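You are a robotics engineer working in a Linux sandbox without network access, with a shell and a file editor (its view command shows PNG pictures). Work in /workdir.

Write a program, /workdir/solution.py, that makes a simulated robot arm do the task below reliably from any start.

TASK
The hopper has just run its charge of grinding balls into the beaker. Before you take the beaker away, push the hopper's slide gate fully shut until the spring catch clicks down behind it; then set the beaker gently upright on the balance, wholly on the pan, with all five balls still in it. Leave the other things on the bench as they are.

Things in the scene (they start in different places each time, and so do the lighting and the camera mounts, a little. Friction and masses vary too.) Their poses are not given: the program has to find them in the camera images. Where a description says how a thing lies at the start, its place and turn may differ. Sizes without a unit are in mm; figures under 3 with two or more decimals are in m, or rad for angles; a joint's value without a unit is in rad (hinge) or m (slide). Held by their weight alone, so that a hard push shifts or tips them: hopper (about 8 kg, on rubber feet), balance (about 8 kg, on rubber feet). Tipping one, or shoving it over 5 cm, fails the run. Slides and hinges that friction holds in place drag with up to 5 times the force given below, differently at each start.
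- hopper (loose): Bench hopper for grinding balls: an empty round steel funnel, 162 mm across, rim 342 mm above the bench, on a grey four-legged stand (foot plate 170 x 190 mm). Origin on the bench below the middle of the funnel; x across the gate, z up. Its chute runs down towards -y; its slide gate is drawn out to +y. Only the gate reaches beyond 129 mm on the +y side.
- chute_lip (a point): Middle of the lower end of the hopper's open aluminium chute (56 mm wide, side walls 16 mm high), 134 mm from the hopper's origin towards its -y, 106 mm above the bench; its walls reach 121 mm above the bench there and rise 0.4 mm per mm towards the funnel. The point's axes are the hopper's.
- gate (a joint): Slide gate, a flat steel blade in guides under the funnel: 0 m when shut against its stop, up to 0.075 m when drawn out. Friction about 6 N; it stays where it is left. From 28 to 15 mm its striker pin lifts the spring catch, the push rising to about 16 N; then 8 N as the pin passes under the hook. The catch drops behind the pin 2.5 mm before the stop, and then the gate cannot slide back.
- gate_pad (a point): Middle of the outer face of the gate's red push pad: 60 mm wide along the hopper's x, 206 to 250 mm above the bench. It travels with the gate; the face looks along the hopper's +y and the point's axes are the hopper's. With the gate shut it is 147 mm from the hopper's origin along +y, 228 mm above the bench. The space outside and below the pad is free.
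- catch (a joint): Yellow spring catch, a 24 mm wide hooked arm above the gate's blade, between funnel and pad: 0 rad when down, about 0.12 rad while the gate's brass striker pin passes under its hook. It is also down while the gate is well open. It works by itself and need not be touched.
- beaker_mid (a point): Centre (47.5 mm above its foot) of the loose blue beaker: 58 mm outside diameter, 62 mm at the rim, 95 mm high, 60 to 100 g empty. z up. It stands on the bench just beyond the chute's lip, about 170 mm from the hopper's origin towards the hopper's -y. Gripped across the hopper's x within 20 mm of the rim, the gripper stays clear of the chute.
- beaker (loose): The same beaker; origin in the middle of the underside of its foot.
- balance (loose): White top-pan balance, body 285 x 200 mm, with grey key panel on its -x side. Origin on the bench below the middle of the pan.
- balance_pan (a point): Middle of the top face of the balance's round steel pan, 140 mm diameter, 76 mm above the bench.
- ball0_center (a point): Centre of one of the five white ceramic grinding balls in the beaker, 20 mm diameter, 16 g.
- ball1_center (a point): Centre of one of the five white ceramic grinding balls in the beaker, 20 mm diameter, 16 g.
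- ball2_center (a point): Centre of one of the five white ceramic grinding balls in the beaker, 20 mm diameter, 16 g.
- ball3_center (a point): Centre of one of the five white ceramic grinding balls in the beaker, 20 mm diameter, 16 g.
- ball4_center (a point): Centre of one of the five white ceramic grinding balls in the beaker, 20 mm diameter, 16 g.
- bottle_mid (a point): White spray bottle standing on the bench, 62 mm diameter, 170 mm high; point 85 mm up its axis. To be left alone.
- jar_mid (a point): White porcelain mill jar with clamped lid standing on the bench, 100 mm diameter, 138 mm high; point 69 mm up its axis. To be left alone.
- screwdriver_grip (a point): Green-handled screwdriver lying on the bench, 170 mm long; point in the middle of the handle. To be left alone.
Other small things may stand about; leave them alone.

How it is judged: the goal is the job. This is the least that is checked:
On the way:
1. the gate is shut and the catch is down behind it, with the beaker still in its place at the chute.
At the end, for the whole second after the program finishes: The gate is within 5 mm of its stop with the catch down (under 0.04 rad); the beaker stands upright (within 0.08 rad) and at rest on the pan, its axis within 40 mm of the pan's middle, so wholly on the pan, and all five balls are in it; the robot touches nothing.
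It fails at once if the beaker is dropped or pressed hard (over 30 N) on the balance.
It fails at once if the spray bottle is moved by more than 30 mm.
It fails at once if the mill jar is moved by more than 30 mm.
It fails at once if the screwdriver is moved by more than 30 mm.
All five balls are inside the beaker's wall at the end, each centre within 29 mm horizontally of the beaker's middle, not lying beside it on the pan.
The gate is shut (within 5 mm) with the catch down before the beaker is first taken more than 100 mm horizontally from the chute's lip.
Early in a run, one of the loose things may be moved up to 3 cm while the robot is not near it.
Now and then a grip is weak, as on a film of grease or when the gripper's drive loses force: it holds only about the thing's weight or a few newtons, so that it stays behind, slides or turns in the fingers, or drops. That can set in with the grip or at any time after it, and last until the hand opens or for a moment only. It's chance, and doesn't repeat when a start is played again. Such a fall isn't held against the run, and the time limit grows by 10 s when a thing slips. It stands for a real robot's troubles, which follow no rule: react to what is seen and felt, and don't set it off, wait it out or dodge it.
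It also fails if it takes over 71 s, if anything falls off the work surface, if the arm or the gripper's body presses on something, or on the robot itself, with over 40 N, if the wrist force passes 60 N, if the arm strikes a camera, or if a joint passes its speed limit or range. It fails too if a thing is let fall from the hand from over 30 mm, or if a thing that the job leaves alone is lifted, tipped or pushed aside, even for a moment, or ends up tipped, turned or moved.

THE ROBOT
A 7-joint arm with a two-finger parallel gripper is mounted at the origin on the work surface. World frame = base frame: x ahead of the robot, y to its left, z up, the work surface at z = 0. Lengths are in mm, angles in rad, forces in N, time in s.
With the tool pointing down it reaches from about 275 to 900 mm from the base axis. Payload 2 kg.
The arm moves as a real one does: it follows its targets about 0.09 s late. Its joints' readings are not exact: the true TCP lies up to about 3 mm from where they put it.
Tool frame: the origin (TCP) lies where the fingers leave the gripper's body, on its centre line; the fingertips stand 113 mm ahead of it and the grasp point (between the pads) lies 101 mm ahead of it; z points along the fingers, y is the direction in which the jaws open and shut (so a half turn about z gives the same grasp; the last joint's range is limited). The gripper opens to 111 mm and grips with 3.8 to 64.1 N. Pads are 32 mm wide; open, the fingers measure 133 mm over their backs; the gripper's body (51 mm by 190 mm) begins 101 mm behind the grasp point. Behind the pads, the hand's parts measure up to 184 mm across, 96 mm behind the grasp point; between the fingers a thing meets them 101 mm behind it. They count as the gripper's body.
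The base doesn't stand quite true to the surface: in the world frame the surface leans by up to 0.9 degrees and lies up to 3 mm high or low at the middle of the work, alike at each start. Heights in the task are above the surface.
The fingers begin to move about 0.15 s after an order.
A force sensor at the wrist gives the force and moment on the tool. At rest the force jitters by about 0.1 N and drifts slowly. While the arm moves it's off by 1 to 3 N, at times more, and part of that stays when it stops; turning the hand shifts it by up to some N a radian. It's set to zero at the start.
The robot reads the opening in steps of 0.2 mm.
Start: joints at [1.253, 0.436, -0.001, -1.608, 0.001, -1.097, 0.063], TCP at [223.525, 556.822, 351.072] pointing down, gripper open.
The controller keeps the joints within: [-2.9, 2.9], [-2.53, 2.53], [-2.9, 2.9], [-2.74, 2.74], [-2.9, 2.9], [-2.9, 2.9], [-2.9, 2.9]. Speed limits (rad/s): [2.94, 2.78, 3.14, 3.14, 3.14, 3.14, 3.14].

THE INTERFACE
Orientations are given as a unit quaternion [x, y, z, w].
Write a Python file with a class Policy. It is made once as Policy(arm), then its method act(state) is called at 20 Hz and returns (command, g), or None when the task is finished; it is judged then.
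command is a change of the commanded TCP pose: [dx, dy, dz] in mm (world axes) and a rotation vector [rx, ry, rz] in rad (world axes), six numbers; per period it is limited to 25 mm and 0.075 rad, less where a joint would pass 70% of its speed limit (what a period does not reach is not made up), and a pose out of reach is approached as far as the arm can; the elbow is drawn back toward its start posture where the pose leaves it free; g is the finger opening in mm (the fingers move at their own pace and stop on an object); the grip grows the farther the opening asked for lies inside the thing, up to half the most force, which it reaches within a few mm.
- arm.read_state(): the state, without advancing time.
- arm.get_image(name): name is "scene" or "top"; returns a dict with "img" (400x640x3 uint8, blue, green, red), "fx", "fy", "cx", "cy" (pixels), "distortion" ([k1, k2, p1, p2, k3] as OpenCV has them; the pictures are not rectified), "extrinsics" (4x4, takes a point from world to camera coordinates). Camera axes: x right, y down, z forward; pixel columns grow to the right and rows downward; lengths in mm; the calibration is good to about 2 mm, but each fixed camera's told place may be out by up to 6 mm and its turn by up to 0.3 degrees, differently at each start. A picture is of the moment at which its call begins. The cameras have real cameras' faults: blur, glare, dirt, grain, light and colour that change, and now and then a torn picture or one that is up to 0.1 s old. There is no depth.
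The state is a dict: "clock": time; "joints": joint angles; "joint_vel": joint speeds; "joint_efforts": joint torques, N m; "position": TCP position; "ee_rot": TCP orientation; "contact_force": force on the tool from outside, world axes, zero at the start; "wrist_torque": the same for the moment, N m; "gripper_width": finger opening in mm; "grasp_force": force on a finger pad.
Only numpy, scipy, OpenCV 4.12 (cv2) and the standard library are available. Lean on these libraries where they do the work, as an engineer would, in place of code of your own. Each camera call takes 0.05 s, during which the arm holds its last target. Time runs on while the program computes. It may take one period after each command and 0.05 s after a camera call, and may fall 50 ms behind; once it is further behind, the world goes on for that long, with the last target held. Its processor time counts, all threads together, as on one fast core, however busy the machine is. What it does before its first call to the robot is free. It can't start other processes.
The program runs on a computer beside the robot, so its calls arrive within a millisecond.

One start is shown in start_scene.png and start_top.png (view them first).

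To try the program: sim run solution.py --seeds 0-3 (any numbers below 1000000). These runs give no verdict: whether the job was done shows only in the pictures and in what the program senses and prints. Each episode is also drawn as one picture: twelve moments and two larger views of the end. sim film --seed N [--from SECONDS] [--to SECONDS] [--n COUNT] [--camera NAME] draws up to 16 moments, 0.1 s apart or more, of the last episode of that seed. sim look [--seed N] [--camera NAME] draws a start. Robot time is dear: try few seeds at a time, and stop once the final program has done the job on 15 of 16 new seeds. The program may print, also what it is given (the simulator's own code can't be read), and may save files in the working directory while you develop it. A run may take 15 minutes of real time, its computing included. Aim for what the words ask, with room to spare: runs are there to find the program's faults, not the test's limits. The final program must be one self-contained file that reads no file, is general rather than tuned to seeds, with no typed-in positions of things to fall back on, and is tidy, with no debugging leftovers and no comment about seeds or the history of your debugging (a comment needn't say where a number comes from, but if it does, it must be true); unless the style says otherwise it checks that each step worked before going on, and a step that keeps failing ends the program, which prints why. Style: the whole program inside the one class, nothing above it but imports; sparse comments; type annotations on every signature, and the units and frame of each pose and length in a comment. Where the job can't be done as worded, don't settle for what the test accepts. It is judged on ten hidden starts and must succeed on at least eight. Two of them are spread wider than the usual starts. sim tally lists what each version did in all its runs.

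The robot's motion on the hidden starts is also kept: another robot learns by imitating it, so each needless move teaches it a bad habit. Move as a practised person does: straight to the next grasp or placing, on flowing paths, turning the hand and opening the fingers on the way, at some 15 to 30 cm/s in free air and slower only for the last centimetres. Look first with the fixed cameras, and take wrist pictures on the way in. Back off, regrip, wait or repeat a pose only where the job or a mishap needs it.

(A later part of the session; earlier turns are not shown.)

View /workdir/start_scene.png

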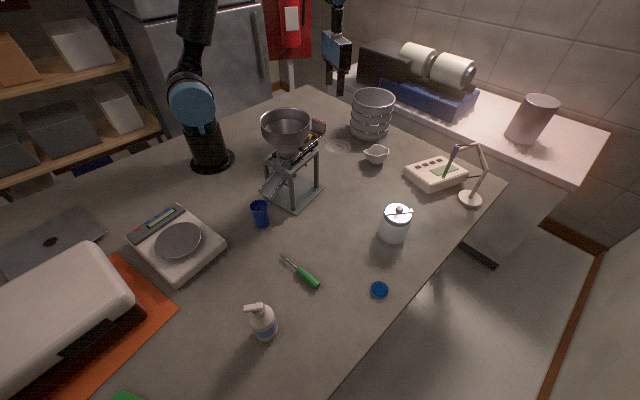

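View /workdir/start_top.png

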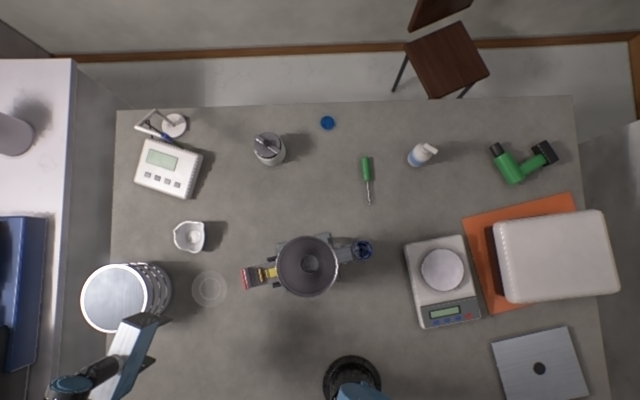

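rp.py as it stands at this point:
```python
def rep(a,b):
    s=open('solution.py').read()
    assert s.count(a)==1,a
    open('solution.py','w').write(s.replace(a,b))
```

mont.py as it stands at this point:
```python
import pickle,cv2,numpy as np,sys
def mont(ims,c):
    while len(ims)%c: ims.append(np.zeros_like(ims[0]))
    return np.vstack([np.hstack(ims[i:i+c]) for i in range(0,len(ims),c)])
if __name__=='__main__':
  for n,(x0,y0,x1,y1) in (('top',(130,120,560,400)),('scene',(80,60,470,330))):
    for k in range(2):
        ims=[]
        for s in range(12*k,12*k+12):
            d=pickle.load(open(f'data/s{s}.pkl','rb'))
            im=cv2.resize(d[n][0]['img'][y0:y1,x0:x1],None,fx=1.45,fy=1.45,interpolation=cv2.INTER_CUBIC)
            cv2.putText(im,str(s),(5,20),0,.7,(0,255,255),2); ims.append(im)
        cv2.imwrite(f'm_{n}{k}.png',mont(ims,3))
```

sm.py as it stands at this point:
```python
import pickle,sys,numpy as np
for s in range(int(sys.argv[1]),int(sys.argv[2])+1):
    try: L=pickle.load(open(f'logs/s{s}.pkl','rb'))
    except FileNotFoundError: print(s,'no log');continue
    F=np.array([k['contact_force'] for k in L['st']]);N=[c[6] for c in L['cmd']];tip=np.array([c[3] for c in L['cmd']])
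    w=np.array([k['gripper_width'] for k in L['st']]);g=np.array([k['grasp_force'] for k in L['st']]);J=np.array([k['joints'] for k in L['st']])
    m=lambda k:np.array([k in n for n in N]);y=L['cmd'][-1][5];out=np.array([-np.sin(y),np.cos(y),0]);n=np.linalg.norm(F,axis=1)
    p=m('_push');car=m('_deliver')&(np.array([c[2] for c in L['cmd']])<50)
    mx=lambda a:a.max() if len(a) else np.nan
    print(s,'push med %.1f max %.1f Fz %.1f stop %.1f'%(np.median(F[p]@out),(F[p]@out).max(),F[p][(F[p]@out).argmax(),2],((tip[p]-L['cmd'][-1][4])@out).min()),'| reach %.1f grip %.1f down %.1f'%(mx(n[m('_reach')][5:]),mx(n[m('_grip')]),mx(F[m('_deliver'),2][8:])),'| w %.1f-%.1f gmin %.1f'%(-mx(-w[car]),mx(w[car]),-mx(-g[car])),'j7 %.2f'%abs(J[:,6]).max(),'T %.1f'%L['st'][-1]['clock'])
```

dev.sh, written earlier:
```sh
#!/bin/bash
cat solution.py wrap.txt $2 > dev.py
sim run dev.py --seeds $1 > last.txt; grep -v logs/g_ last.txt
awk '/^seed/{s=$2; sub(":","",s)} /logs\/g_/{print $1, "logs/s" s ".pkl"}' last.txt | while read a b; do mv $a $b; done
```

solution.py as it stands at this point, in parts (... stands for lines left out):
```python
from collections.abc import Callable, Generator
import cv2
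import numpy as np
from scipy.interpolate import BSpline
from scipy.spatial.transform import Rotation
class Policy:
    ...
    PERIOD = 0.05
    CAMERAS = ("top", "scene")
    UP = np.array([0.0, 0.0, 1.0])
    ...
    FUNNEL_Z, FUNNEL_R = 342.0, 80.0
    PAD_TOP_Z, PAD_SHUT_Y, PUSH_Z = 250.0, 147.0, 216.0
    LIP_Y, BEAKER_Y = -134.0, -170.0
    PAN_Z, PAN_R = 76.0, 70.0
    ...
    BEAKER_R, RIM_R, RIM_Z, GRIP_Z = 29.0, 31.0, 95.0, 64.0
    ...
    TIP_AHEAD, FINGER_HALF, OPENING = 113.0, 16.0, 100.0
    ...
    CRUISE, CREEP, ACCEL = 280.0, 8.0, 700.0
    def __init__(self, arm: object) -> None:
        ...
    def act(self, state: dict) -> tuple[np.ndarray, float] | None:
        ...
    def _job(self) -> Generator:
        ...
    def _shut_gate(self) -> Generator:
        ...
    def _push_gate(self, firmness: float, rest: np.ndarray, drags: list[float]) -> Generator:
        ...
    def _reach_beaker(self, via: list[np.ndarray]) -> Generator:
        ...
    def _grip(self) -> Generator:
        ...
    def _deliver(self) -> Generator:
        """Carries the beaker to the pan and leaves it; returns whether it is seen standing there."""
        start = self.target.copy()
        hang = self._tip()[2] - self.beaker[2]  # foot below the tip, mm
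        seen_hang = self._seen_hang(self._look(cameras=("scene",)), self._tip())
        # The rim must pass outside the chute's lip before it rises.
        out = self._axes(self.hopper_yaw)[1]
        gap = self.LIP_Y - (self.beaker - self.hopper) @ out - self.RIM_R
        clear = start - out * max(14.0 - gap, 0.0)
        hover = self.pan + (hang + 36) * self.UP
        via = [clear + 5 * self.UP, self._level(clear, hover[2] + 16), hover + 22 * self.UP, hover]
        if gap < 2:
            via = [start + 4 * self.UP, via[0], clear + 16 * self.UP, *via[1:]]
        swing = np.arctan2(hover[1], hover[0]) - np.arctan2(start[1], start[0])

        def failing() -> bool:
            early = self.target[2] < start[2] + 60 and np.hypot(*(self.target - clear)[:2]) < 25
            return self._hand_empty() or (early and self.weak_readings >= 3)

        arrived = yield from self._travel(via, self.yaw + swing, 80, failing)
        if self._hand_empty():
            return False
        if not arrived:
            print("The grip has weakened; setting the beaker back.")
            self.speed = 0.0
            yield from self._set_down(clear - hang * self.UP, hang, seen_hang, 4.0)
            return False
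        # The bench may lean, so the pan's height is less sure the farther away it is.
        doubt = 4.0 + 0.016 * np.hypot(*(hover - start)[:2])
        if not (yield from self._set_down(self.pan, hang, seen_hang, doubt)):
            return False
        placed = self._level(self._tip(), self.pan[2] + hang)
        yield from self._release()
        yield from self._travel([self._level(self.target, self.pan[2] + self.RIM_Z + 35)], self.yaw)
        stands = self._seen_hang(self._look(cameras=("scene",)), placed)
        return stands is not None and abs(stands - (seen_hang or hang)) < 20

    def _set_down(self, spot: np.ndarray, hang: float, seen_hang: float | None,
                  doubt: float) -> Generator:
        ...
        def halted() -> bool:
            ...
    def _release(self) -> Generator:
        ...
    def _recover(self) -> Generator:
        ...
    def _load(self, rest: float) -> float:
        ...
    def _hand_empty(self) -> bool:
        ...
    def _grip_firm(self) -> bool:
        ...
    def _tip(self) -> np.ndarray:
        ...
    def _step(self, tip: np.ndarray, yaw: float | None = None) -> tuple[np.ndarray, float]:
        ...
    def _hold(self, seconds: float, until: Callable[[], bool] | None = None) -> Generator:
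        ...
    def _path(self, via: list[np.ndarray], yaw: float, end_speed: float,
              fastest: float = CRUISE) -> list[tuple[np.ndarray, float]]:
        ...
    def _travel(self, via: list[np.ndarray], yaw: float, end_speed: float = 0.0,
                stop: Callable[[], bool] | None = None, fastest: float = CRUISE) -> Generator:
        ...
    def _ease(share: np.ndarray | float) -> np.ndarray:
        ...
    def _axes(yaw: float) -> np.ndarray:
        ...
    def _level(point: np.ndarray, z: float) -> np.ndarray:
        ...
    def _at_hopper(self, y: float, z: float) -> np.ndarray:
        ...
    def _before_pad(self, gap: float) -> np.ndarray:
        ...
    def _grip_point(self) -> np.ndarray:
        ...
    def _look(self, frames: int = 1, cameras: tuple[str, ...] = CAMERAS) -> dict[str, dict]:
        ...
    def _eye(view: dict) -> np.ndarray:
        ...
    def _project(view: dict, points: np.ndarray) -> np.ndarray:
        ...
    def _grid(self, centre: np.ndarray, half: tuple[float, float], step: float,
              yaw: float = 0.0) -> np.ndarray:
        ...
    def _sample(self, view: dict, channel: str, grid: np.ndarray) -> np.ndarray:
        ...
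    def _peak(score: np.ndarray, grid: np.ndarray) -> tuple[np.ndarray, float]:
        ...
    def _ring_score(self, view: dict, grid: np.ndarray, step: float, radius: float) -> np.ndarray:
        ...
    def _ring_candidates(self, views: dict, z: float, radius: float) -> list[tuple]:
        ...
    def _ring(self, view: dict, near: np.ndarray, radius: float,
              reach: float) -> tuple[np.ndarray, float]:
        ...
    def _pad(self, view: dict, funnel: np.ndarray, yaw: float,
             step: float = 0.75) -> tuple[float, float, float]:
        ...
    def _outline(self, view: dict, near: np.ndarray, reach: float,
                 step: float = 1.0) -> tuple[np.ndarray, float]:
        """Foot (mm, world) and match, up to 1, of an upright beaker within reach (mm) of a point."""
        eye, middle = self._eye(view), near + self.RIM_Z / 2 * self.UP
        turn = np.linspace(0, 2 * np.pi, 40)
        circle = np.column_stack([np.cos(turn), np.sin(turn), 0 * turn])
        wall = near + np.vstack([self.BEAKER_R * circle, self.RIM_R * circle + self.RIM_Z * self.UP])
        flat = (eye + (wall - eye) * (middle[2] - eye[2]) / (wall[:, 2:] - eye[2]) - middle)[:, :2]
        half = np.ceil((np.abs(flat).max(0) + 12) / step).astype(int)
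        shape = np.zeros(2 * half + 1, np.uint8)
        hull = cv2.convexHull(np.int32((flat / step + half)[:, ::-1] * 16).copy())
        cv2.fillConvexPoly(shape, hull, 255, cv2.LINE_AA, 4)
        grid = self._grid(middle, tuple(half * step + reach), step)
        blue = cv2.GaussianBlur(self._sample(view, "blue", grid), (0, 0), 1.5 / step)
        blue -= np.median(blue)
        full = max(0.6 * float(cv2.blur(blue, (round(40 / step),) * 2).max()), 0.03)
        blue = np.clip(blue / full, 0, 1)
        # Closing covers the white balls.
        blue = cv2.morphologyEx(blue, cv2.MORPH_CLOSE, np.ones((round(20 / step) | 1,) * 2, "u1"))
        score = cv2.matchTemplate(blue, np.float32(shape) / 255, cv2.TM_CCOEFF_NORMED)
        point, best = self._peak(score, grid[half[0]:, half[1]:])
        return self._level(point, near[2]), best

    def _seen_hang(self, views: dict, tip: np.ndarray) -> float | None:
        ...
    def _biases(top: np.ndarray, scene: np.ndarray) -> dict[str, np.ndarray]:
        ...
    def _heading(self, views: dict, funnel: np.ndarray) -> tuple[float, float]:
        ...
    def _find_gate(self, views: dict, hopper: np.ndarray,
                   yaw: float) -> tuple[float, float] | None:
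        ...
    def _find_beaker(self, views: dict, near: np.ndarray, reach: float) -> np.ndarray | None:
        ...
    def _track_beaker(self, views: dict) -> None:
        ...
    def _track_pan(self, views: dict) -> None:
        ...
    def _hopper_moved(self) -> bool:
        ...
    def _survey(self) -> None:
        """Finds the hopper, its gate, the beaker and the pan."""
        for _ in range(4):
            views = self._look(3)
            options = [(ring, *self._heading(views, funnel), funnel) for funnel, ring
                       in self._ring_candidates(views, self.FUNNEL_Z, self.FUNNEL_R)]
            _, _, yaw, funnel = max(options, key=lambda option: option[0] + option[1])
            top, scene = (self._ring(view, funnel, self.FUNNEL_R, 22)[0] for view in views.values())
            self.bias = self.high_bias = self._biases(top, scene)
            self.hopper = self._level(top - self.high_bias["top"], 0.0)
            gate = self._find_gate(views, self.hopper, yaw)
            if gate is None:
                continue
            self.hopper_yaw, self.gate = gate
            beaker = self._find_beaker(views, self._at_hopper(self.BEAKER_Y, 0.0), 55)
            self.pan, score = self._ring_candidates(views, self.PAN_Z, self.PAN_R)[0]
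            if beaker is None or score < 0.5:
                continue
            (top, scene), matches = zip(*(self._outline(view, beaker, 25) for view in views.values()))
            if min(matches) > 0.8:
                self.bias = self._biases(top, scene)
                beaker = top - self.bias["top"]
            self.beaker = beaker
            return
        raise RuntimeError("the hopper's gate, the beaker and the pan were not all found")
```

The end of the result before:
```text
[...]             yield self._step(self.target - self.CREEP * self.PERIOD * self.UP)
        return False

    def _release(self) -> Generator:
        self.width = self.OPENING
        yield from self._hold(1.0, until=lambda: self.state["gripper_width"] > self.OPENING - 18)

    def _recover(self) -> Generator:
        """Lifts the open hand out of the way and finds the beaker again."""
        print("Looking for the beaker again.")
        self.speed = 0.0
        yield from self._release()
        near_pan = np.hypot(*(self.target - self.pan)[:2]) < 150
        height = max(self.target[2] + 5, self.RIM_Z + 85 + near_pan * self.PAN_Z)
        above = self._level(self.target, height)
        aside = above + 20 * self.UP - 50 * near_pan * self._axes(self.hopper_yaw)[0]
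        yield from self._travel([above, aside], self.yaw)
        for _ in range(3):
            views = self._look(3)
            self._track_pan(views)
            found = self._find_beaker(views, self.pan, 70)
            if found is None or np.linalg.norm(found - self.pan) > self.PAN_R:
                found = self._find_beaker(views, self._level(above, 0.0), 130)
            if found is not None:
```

```bash
cd /workdir; python3 - <<'E'
from rp import rep
rep("Carries the beaker to the pan and leaves it; returns whether it is seen standing there.","Sets the held beaker on the pan; returns whether it is then seen standing there.")
rep("Foot (mm, world) and match, up to 1, of an upright beaker within reach (mm) of a point.","Foot (mm, world) and match, up to 1, of an upright beaker within reach (mm).")
rep('''        wall = near + np.vstack([self.BEAKER_R * circle, self.RIM_R * circle + self.RIM_Z * self.UP])
''','''        rim = self.RIM_R * circle + self.RIM_Z * self.UP
        wall = near + np.vstack([self.BEAKER_R * circle, rim])
''')
rep('''            (top, scene), matches = zip(*(self._outline(view, beaker, 25) for view in views.values()))
''','''            outlines = [self._outline(view, beaker, 25) for view in views.values()]
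            (top, scene), matches = zip(*outlines)
''')
E
sed -n '250,$p' solution.py | sed -n 95,225p; sim run solution.py --seeds 1000-1007
```

```text

    def _before_pad(self, gap: float) -> np.ndarray:
        """Tip (mm, world) with the fingers `gap` (mm) short of the pad."""
        return self._at_hopper(self.PAD_SHUT_Y + self.gate + self.FINGER_HALF + gap, self.PUSH_Z)

    def _grip_point(self) -> np.ndarray:
        """Tip (mm, world) for the grip, set off outwards if the beaker is close to the chute."""
        out = self._axes(self.hopper_yaw)[1]
        gap = self.LIP_Y - (self.beaker - self.hopper) @ out - self.FINGER_HALF
        return self.beaker + self.GRIP_Z * self.UP - out * np.clip(7.0 - gap, 0.0, 13.0)

    # ---- Vision ----

    def _look(self, frames: int = 1, cameras: tuple[str, ...] = CAMERAS) -> dict[str, dict]:
        """Per camera: its calibration and white-balanced grey, red and blue maps."""
        views = {}
        for name in cameras:
            shots = [self.arm.get_image(name) for _ in range(frames)]
            image = shots[0]["img"]
            if frames == 3:  # the median drops a torn picture
                a, b, c = (shot["img"] for shot in shots)
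                image = np.maximum(np.minimum(a, b), np.minimum(np.maximum(a, b), c))
            white = np.median(image[100:340:4, 160:480:4], axis=(0, 1)) + 1.0
            b, g, r = (plane * np.float32(1 / w) for plane, w in zip(cv2.split(image), white))
            grey = (b + g + r) / 3
            views[name] = {**shots[0], "grey": np.log(grey + 0.08),
                           "red": (r - g) / (grey + 0.3),
                           "blue": (b - np.maximum(r, g)) / (grey + 0.3)}
        return views

    @staticmethod
    def _eye(view: dict) -> np.ndarray:
        """The camera's place (mm, world)."""
        return np.linalg.inv(view["extrinsics"])[:3, 3]

    @staticmethod
    def _project(view: dict, points: np.ndarray) -> np.ndarray:
        """Pixels of world points (mm)."""
        pose = view["extrinsics"].astype(np.float32)
        local = cv2.transform(points.astype(np.float32), pose[:3])
        x, y = local[..., 0] / local[..., 2], local[..., 1] / local[..., 2]
        k1, k2, p1, p2, k3 = map(float, view["distortion"])
        r2 = x * x + y * y
        radial = 1 + r2 * (k1 + r2 * (k2 + r2 * k3))
        u = x * radial + 2 * p1 * x * y + p2 * (r2 + 2 * x * x)
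        v = y * radial + 2 * p2 * x * y + p1 * (r2 + 2 * y * y)
        return np.dstack([view["fx"] * u + view["cx"], view["fy"] * v + view["cy"]]).astype("f")

    def _grid(self, centre: np.ndarray, half: tuple[float, float], step: float,
              yaw: float = 0.0) -> np.ndarray:
        """Level grid of world points (mm); rows advance along the turned x, columns along y."""
        ex, ey = self._axes(yaw)
        xs, ys = (np.arange(-round(h / step), round(h / step) + 1) * step for h in half)
        return (centre + xs[:, None, None] * ex) + ys[None, :, None] * ey

    def _sample(self, view: dict, channel: str, grid: np.ndarray) -> np.ndarray:
        return cv2.remap(view[channel], self._project(view, grid), None, cv2.INTER_CUBIC,
                         borderMode=cv2.BORDER_REPLICATE)

    @staticmethod
    def _peak(score: np.ndarray, grid: np.ndarray) -> tuple[np.ndarray, float]:
        """The best point of a grid (mm, world) and its score."""
        _, best, _, (column, row) = cv2.minMaxLoc(score)
        return grid[row, column].copy(), best

    def _ring_score(self, view: dict, grid: np.ndarray, step: float, radius: float) -> np.ndarray:
        """How much of a circle (radius, mm) about each grid point runs along edges, up to 1."""
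        grey = cv2.GaussianBlur(self._sample(view, "grey", grid), (0, 0), 2.0 / step)
        gx, gy = (cv2.Sobel(grey, -1, i, 1 - i, scale=1 / (8 * step)) for i in (1, 0))
        power = gx * gx + gy * gy + 0.006 ** 2
        reach = int((radius + 8) / step)
        v, u = np.mgrid[-reach:reach + 1, -reach:reach + 1] * step
        ring = np.exp(-0.5 * ((np.hypot(u, v) - radius) / 2.4) ** 2)
        ring, angle = ring / ring.sum(), 2 * np.arctan2(v, u)
        return (cv2.filter2D((gx * gx - gy * gy) / power, -1, ring * np.cos(angle))
                + cv2.filter2D(2 * gx * gy / power, -1, ring * np.sin(angle)))

    def _ring_candidates(self, views: dict, z: float, radius: float) -> list[tuple]:
        """Centres (mm, world) and scores of the best circles within reach seen by both cameras."""
        step = 3.0
        grid = self._grid(np.array([550.0, 0.0, z]), (400.0, 680.0), step)
        top, scene = (self._ring_score(views[name], grid, step, radius) for name in self.CAMERAS)
        score = (top + cv2.dilate(scene, np.ones((13, 13), np.uint8))) / 2
        found = []
        for _ in range(3):
            found.append(self._peak(score, grid))
            cv2.circle(score, cv2.minMaxLoc(score)[3], 12, 0.0, -1)
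        return [ring for ring in found if ring[1] > found[0][1] - 0.15]

    def _ring(self, view: dict, near: np.ndarray, radius: float,
              reach: float) -> tuple[np.ndarray, float]:
        """Centre (mm, world) and score of the best level circle within reach (mm) of a point."""
        step = 1.5
        grid = self._grid(near, (radius + reach + 8,) * 2, step)
        inside = np.linalg.norm(grid - near, axis=2) < reach
        return self._peak(self._ring_score(view, grid, step, radius) * inside, grid)

    def _pad(self, view: dict, funnel: np.ndarray, yaw: float,
             step: float = 0.75) -> tuple[float, float, float]:
        """Score, hopper yaw (rad) and gate opening (mm) from the pad's red top edge."""
        centre = self._level(funnel, self.PAD_TOP_Z) + (self.PAD_SHUT_Y + 35) * self._axes(yaw)[1]
        grid = self._grid(centre, (66.0, 60.0), step, yaw)
        red = cv2.GaussianBlur(self._sample(view, "red", grid), (0, 0), 1.5 / step)
        side = round(8 / step)
        ridge = red - np.maximum(np.roll(red, side, 1), np.roll(red, -side, 1))
        score = cv2.blur(ridge, (1, round(60 / step) | 1))
        # The brass pin is reddish too, but shorter than the pad and yellower.
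        score += 0.5 * np.minimum(cv2.blur(self._sample(view, "blue", grid) + red,
                                           (round(5 / step) | 1, round(60 / step) | 1)), 0)
        edge = round(30 / step)
        point, best = self._peak(score[edge:-edge, side:-side], grid[edge:-edge, side:-side])
        dx, dy, _ = point - funnel
        return best, float(np.arctan2(-dx, dy)), float(np.hypot(dx, dy)) + 2.0 - self.PAD_SHUT_Y

    def _outline(self, view: dict, near: np.ndarray, reach: float,
                 step: float = 1.0) -> tuple[np.ndarray, float]:
        """Foot (mm, world) and match, up to 1, of an upright beaker within reach (mm)."""
        eye, middle = self._eye(view), near + self.RIM_Z / 2 * self.UP
        turn = np.linspace(0, 2 * np.pi, 40)
        circle = np.column_stack([np.cos(turn), np.sin(turn), 0 * turn])
        rim = self.RIM_R * circle + self.RIM_Z * self.UP
        wall = near + np.vstack([self.BEAKER_R * circle, rim])
        flat = (eye + (wall - eye) * (middle[2] - eye[2]) / (wall[:, 2:] - eye[2]) - middle)[:, :2]
        half = np.ceil((np.abs(flat).max(0) + 12) / step).astype(int)
        shape = np.zeros(2 * half + 1, np.uint8)
        hull = cv2.convexHull(np.int32((flat / step + half)[:, ::-1] * 16).copy())
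        cv2.fillConvexPoly(shape, hull, 255, cv2.LINE_AA, 4)
        grid = self._grid(middle, tuple(half * step + reach), step)
        blue = cv2.GaussianBlur(self._sample(view, "blue", grid), (0, 0), 1.5 / step)
        blue -= np.median(blue)
        full = max(0.6 * float(cv2.blur(blue, (round(40 / step),) * 2).max()), 0.03)
seed 1000: ran (14.92 s, 0.17 s of it while the program computed)
  peaks (forces smoothed over 0.04 s; joint_speed as a share of its limit): {'wrist_N': 18.16, 'joint_speed': 0.32}
seed 1001: ran (14.45 s, 0.35 s of it while the program computed)
  peaks (forces smoothed over 0.04 s; joint_speed as a share of its limit): {'wrist_N': 16.83, 'joint_speed': 0.38}
seed 1002: ran (14.17 s, 0.38 s of it while the program computed)
  peaks (forces smoothed over 0.04 s; joint_speed as a share of its limit): {'wrist_N': 16.41, 'joint_speed': 0.25}
seed 1003: ran (14.93 s, 0.18 s of it while the program computed)
  peaks (forces smoothed over 0.04 s; joint_speed as a share of its limit): {'wrist_N': 17.37, 'joint_speed': 0.2}
seed 1004: ran (14.15 s, 0.3 s of it while the program computed)
  peaks (forces smoothed over 0.04 s; joint_speed as a share of its limit): {'wrist_N': 22.26, 'joint_speed': 0.34}
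seed 1005: ran (14.86 s, 0.41 s of it while the program computed)
  peaks (forces smoothed over 0.04 s; joint_speed as a share of its limit): {'wrist_N': 17.53, 'joint_speed': 0.2}
seed 1006: ran (14.57 s, 0.22 s of it while the program computed)
  peaks (forces smoothed over 0.04 s; joint_speed as a share of its limit): {'wrist_N': 17.88, 'joint_speed': 0.24}
seed 1007: ran (14.7 s, 0.2 s of it while the program computed)
  peaks (forces smoothed over 0.04 s; joint_speed as a share of its limit): {'wrist_N': 20.27, 'joint_speed': 0.22}
seed 1000 drawn, picture: /workdir/pics/film_50_1000.png
seed 1001 drawn, picture: /workdir/pics/film_50_1001.png
seed 1002 drawn, picture: /workdir/pics/film_50_1002.png
seed 1003 drawn, picture: /workdir/pics/film_50_1003.png
seed 1004 drawn, picture: /workdir/pics/film_50_1004.png
seed 1005 drawn, picture: /workdir/pics/film_50_1005.png
seed 1006 drawn, picture: /workdir/pics/film_50_1006.png
seed 1007 drawn, picture: /workdir/pics/film_50_1007.png
8 run
```

```bash
cd /workdir; sim run solution.py --seeds 1008-1015 | grep -v drawn; cat > ends.py <<'E'
import cv2,glob,numpy as np
from mont import mont
for k in range(2):
    ims=[]
    for s in range(1000+8*k,1008+8*k):
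        im=cv2.imread(sorted(glob.glob(f'pics/film_*_{s}.png'))[-1])
        a=np.hstack([im[800:1060,130:500],im[780:1040,690:1030]]);a=cv2.resize(a,None,fx=1.4,fy=1.4,interpolation=cv2.INTER_CUBIC);cv2.putText(a,str(s),(5,20),0,.7,(0,255,255),2);ims.append(a)
    cv2.imwrite(f'e{k}.png',mont(ims,2))
E
python3 ends.py
```

View /workdir/e0.png

View /workdir/e1.png

```text
seed 1008: ran (13.45 s, 0.15 s of it while the program computed)
  peaks (forces smoothed over 0.04 s; joint_speed as a share of its limit): {'wrist_N': 27.95, 'joint_speed': 0.5}
seed 1009: ran (16.4 s, 0.2 s of it while the program computed)
  peaks (forces smoothed over 0.04 s; joint_speed as a share of its limit): {'wrist_N': 24.75, 'joint_speed': 0.35}
seed 1010: ran (22.52 s, 0.23 s of it while the program computed)
  peaks (forces smoothed over 0.04 s; joint_speed as a share of its limit): {'wrist_N': 20.31, 'joint_speed': 0.44}
  printed:
    The grip has weakened; setting the beaker back.
    Looking for the beaker again.
seed 1011: ran (15.05 s, 0.25 s of it while the program computed)
  peaks (forces smoothed over 0.04 s; joint_speed as a share of its limit): {'wrist_N': 17.68, 'joint_speed': 0.21}
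seed 1012: ran (14.18 s, 0.13 s of it while the program computed)
  peaks (forces smoothed over 0.04 s; joint_speed as a share of its limit): {'wrist_N': 25.32, 'joint_speed': 0.46}
seed 1013: ran (14.66 s, 0.16 s of it while the program computed)
  peaks (forces smoothed over 0.04 s; joint_speed as a share of its limit): {'wrist_N': 21.25, 'joint_speed': 0.29}
seed 1014: ran (14.71 s, 0.26 s of it while the program computed)
  peaks (forces smoothed over 0.04 s; joint_speed as a share of its limit): {'wrist_N': 22.87, 'joint_speed': 0.26}
seed 1015: ran (13.62 s, 0.12 s of it while the program computed)
  peaks (forces smoothed over 0.04 s; joint_speed as a share of its limit): {'wrist_N': 15.45, 'joint_speed': 0.43}
8 run
```

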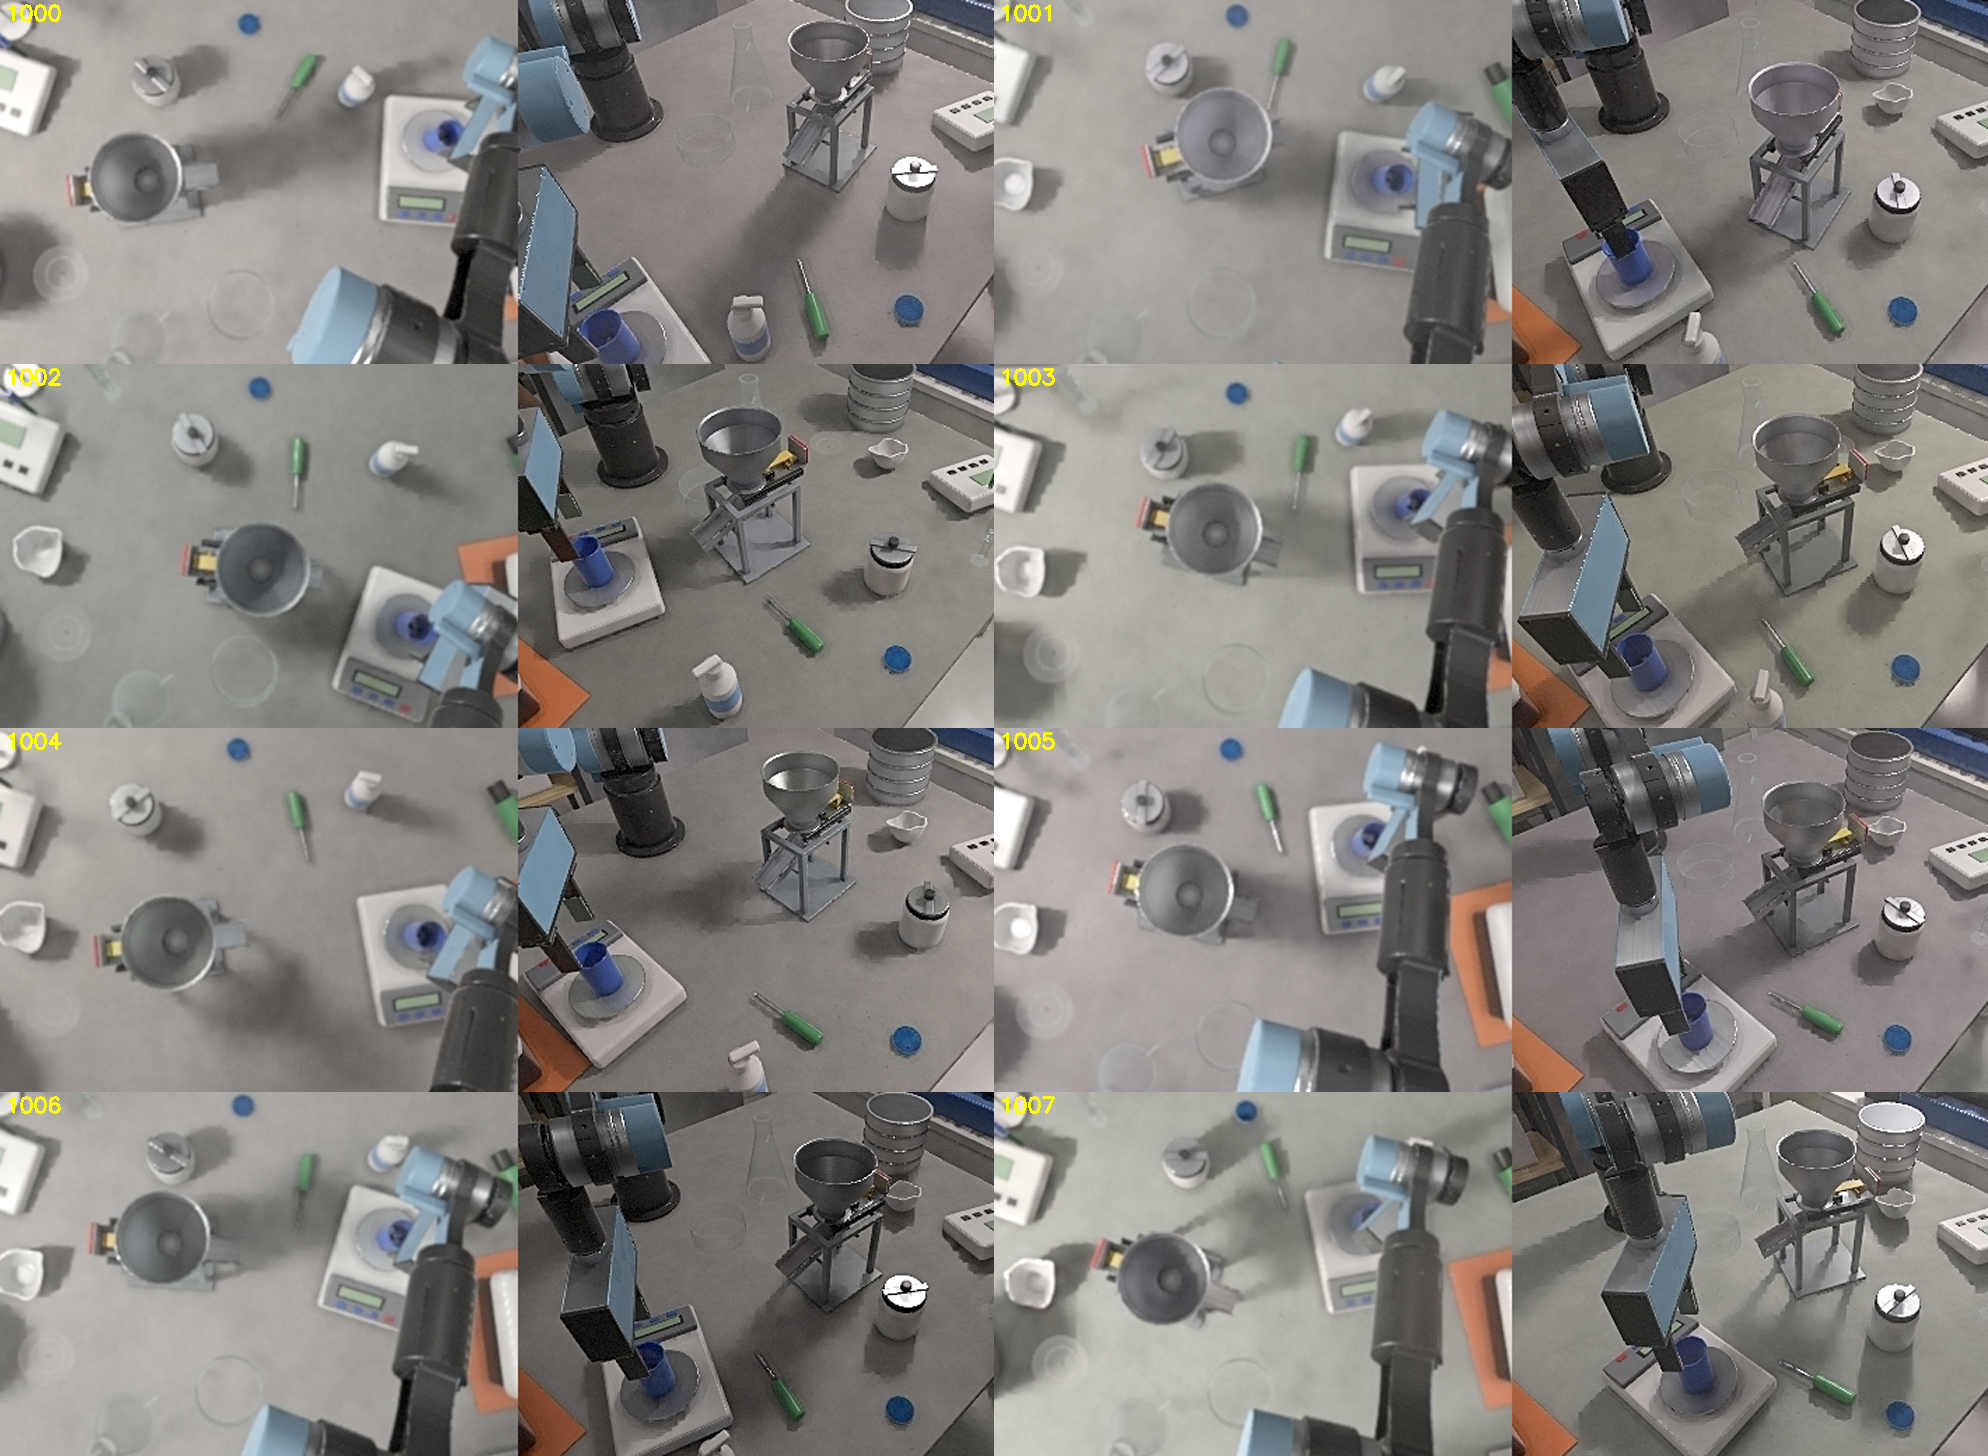

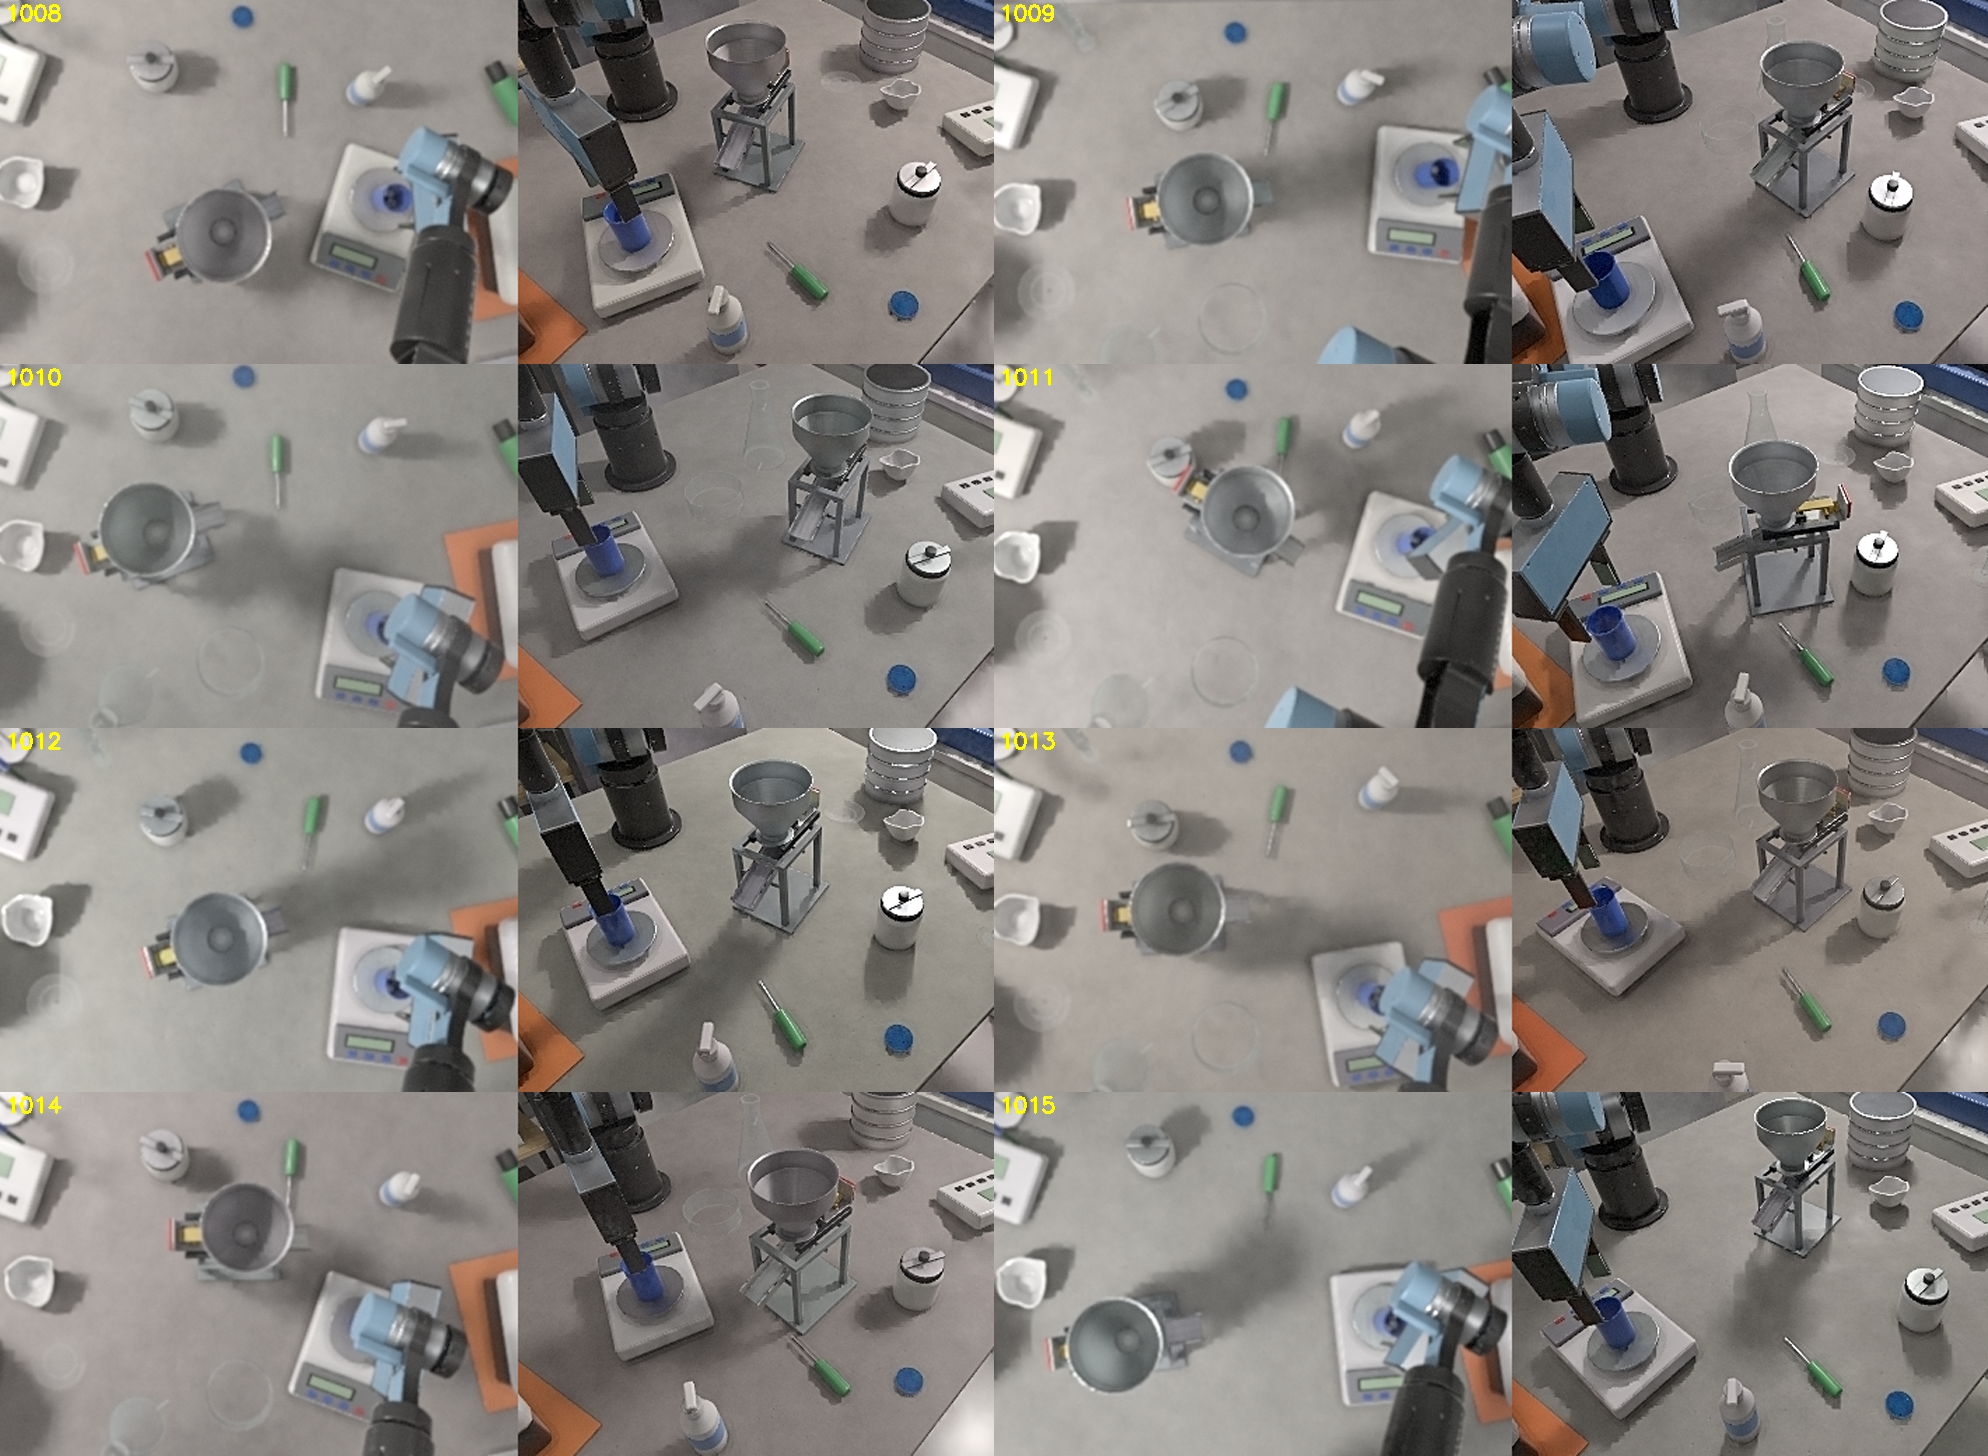

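```bash
cd /workdir; f=$(sim film --seed 1010 --from 8 --to 17 --n 12 | grep -o '/workdir.*png'); cp $f f1010.png; f=$(sim film --seed 1009 --from 8 --to 15.5 --n 12 | grep -o '/workdir.*png'); cp $f f1009.png; ./dev.sh 1008-1009 | grep -v drawn; python3 sm.py 1008 1009; sim tally
```

View /workdir/f1010.png

View /workdir/f1009.png

```text
seed 1008: ran (13.72 s, 0.42 s of it while the program computed)
  peaks (forces smoothed over 0.04 s; joint_speed as a share of its limit): {'wrist_N': 27.57, 'joint_speed': 0.5}
  printed:
    0.0 gate [ 0.44 41.5 ]; felt True; 4.3 gate [ 0.42 -2.75]; bk [0. 0.]; pan [-12. -20.]; bk [0. 0.]; pan [-1. -5.]; 8.2 hang 63.0; 9.8 hang 59.0; 10.1 hang 64.0; 12.4 hang 61.0; 
seed 1009: ran (14.89 s, 0.54 s of it while the program computed)
  peaks (forces smoothed over 0.04 s; joint_speed as a share of its limit): {'wrist_N': 25.24, 'joint_speed': 0.35}
  printed:
    0.0 gate [ 0.15 66.25]; felt True; 5.1 gate [0.15 0.25]; bk [0. 0.]; pan [-27. -14.]; bk [0. 0.]; pan [0. 2.]; 8.9 hang 60.0; 10.9 hang 59.0; 11.2 hang 60.0; 13.5 hang 56.0; 
2 run
1008 push med 12.9 max 20.4 Fz 19.5 stop 164.1 | reach 2.9 grip 2.4 down 4.9 | w 58.8-58.8 gmin 32.1 j7 2.20 T 12.4
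1009 push med 12.8 max 18.0 Fz 17.3 stop 166.9 | reach 3.0 grip 2.5 down 4.4 | w 58.0-58.0 gmin 32.0 j7 1.81 T 13.5
version 1, grab.py: 24 runs, on seeds 0-23; peak wrist force 0 N, highest fall 0 mm, largest shift of a thing to be left alone 0 mm
version 2, dev.py: 2 runs, on seeds 0-1; peak wrist force 28 N, highest fall 0 mm, largest shift of a thing to be left alone 0 mm
version 3, dev.py: 4 runs, on seeds 2-5; peak wrist force 25 N, highest fall 0 mm, largest shift of a thing to be left alone 0 mm
version 4, dev.py: 8 runs, on seeds 6-13; peak wrist force 24 N, highest fall 0 mm, largest shift of a thing to be left alone 0 mm
version 5, dev.py: 4 runs, on seeds 2-5; peak wrist force 25 N, highest fall 73 mm, largest shift of a thing to be left alone 0 mm
version 6, solution.py as it stands: 16 runs, on seeds 1000-1015; peak wrist force 28 N, highest fall 1 mm, largest shift of a thing to be left alone 0 mm
version 7, dev.py: 2 runs, on seeds 1008-1009; peak wrist force 28 N, highest fall 0 mm, largest shift of a thing to be left alone 0 mm
```

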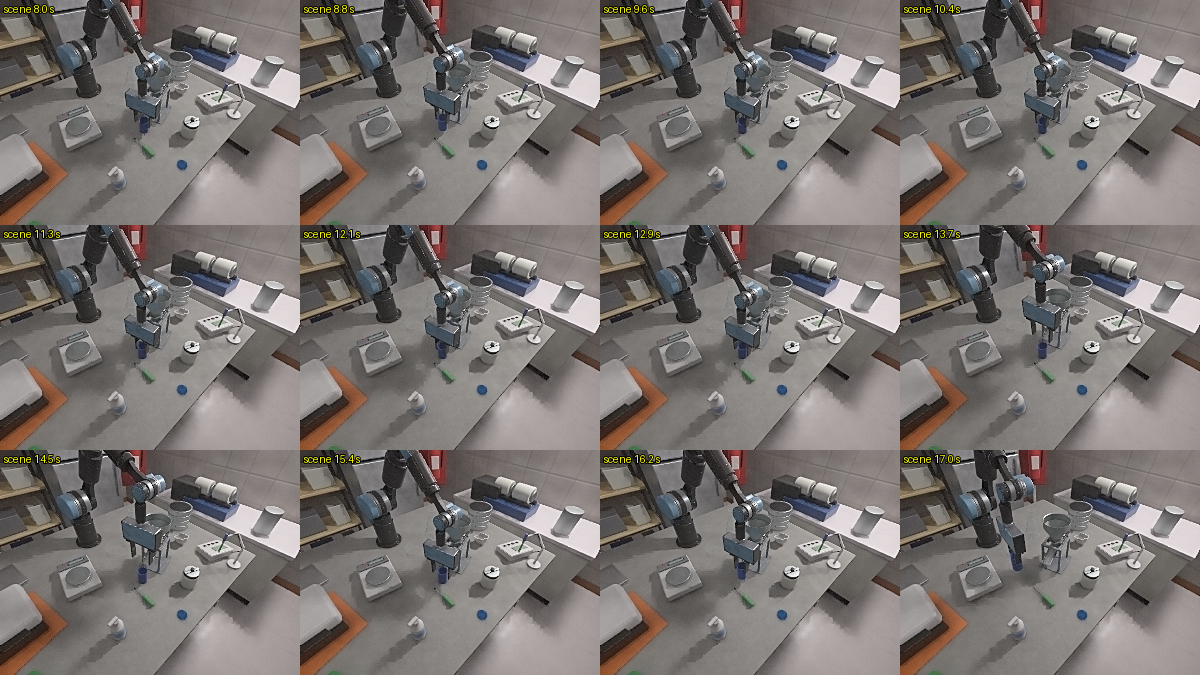

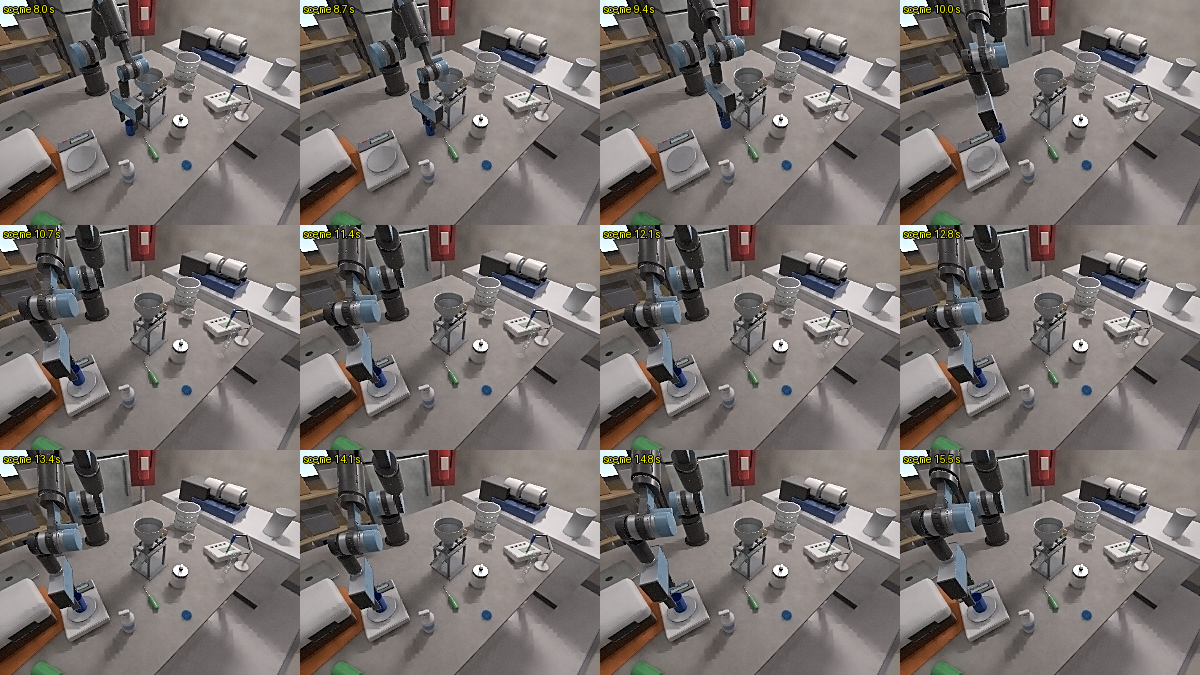

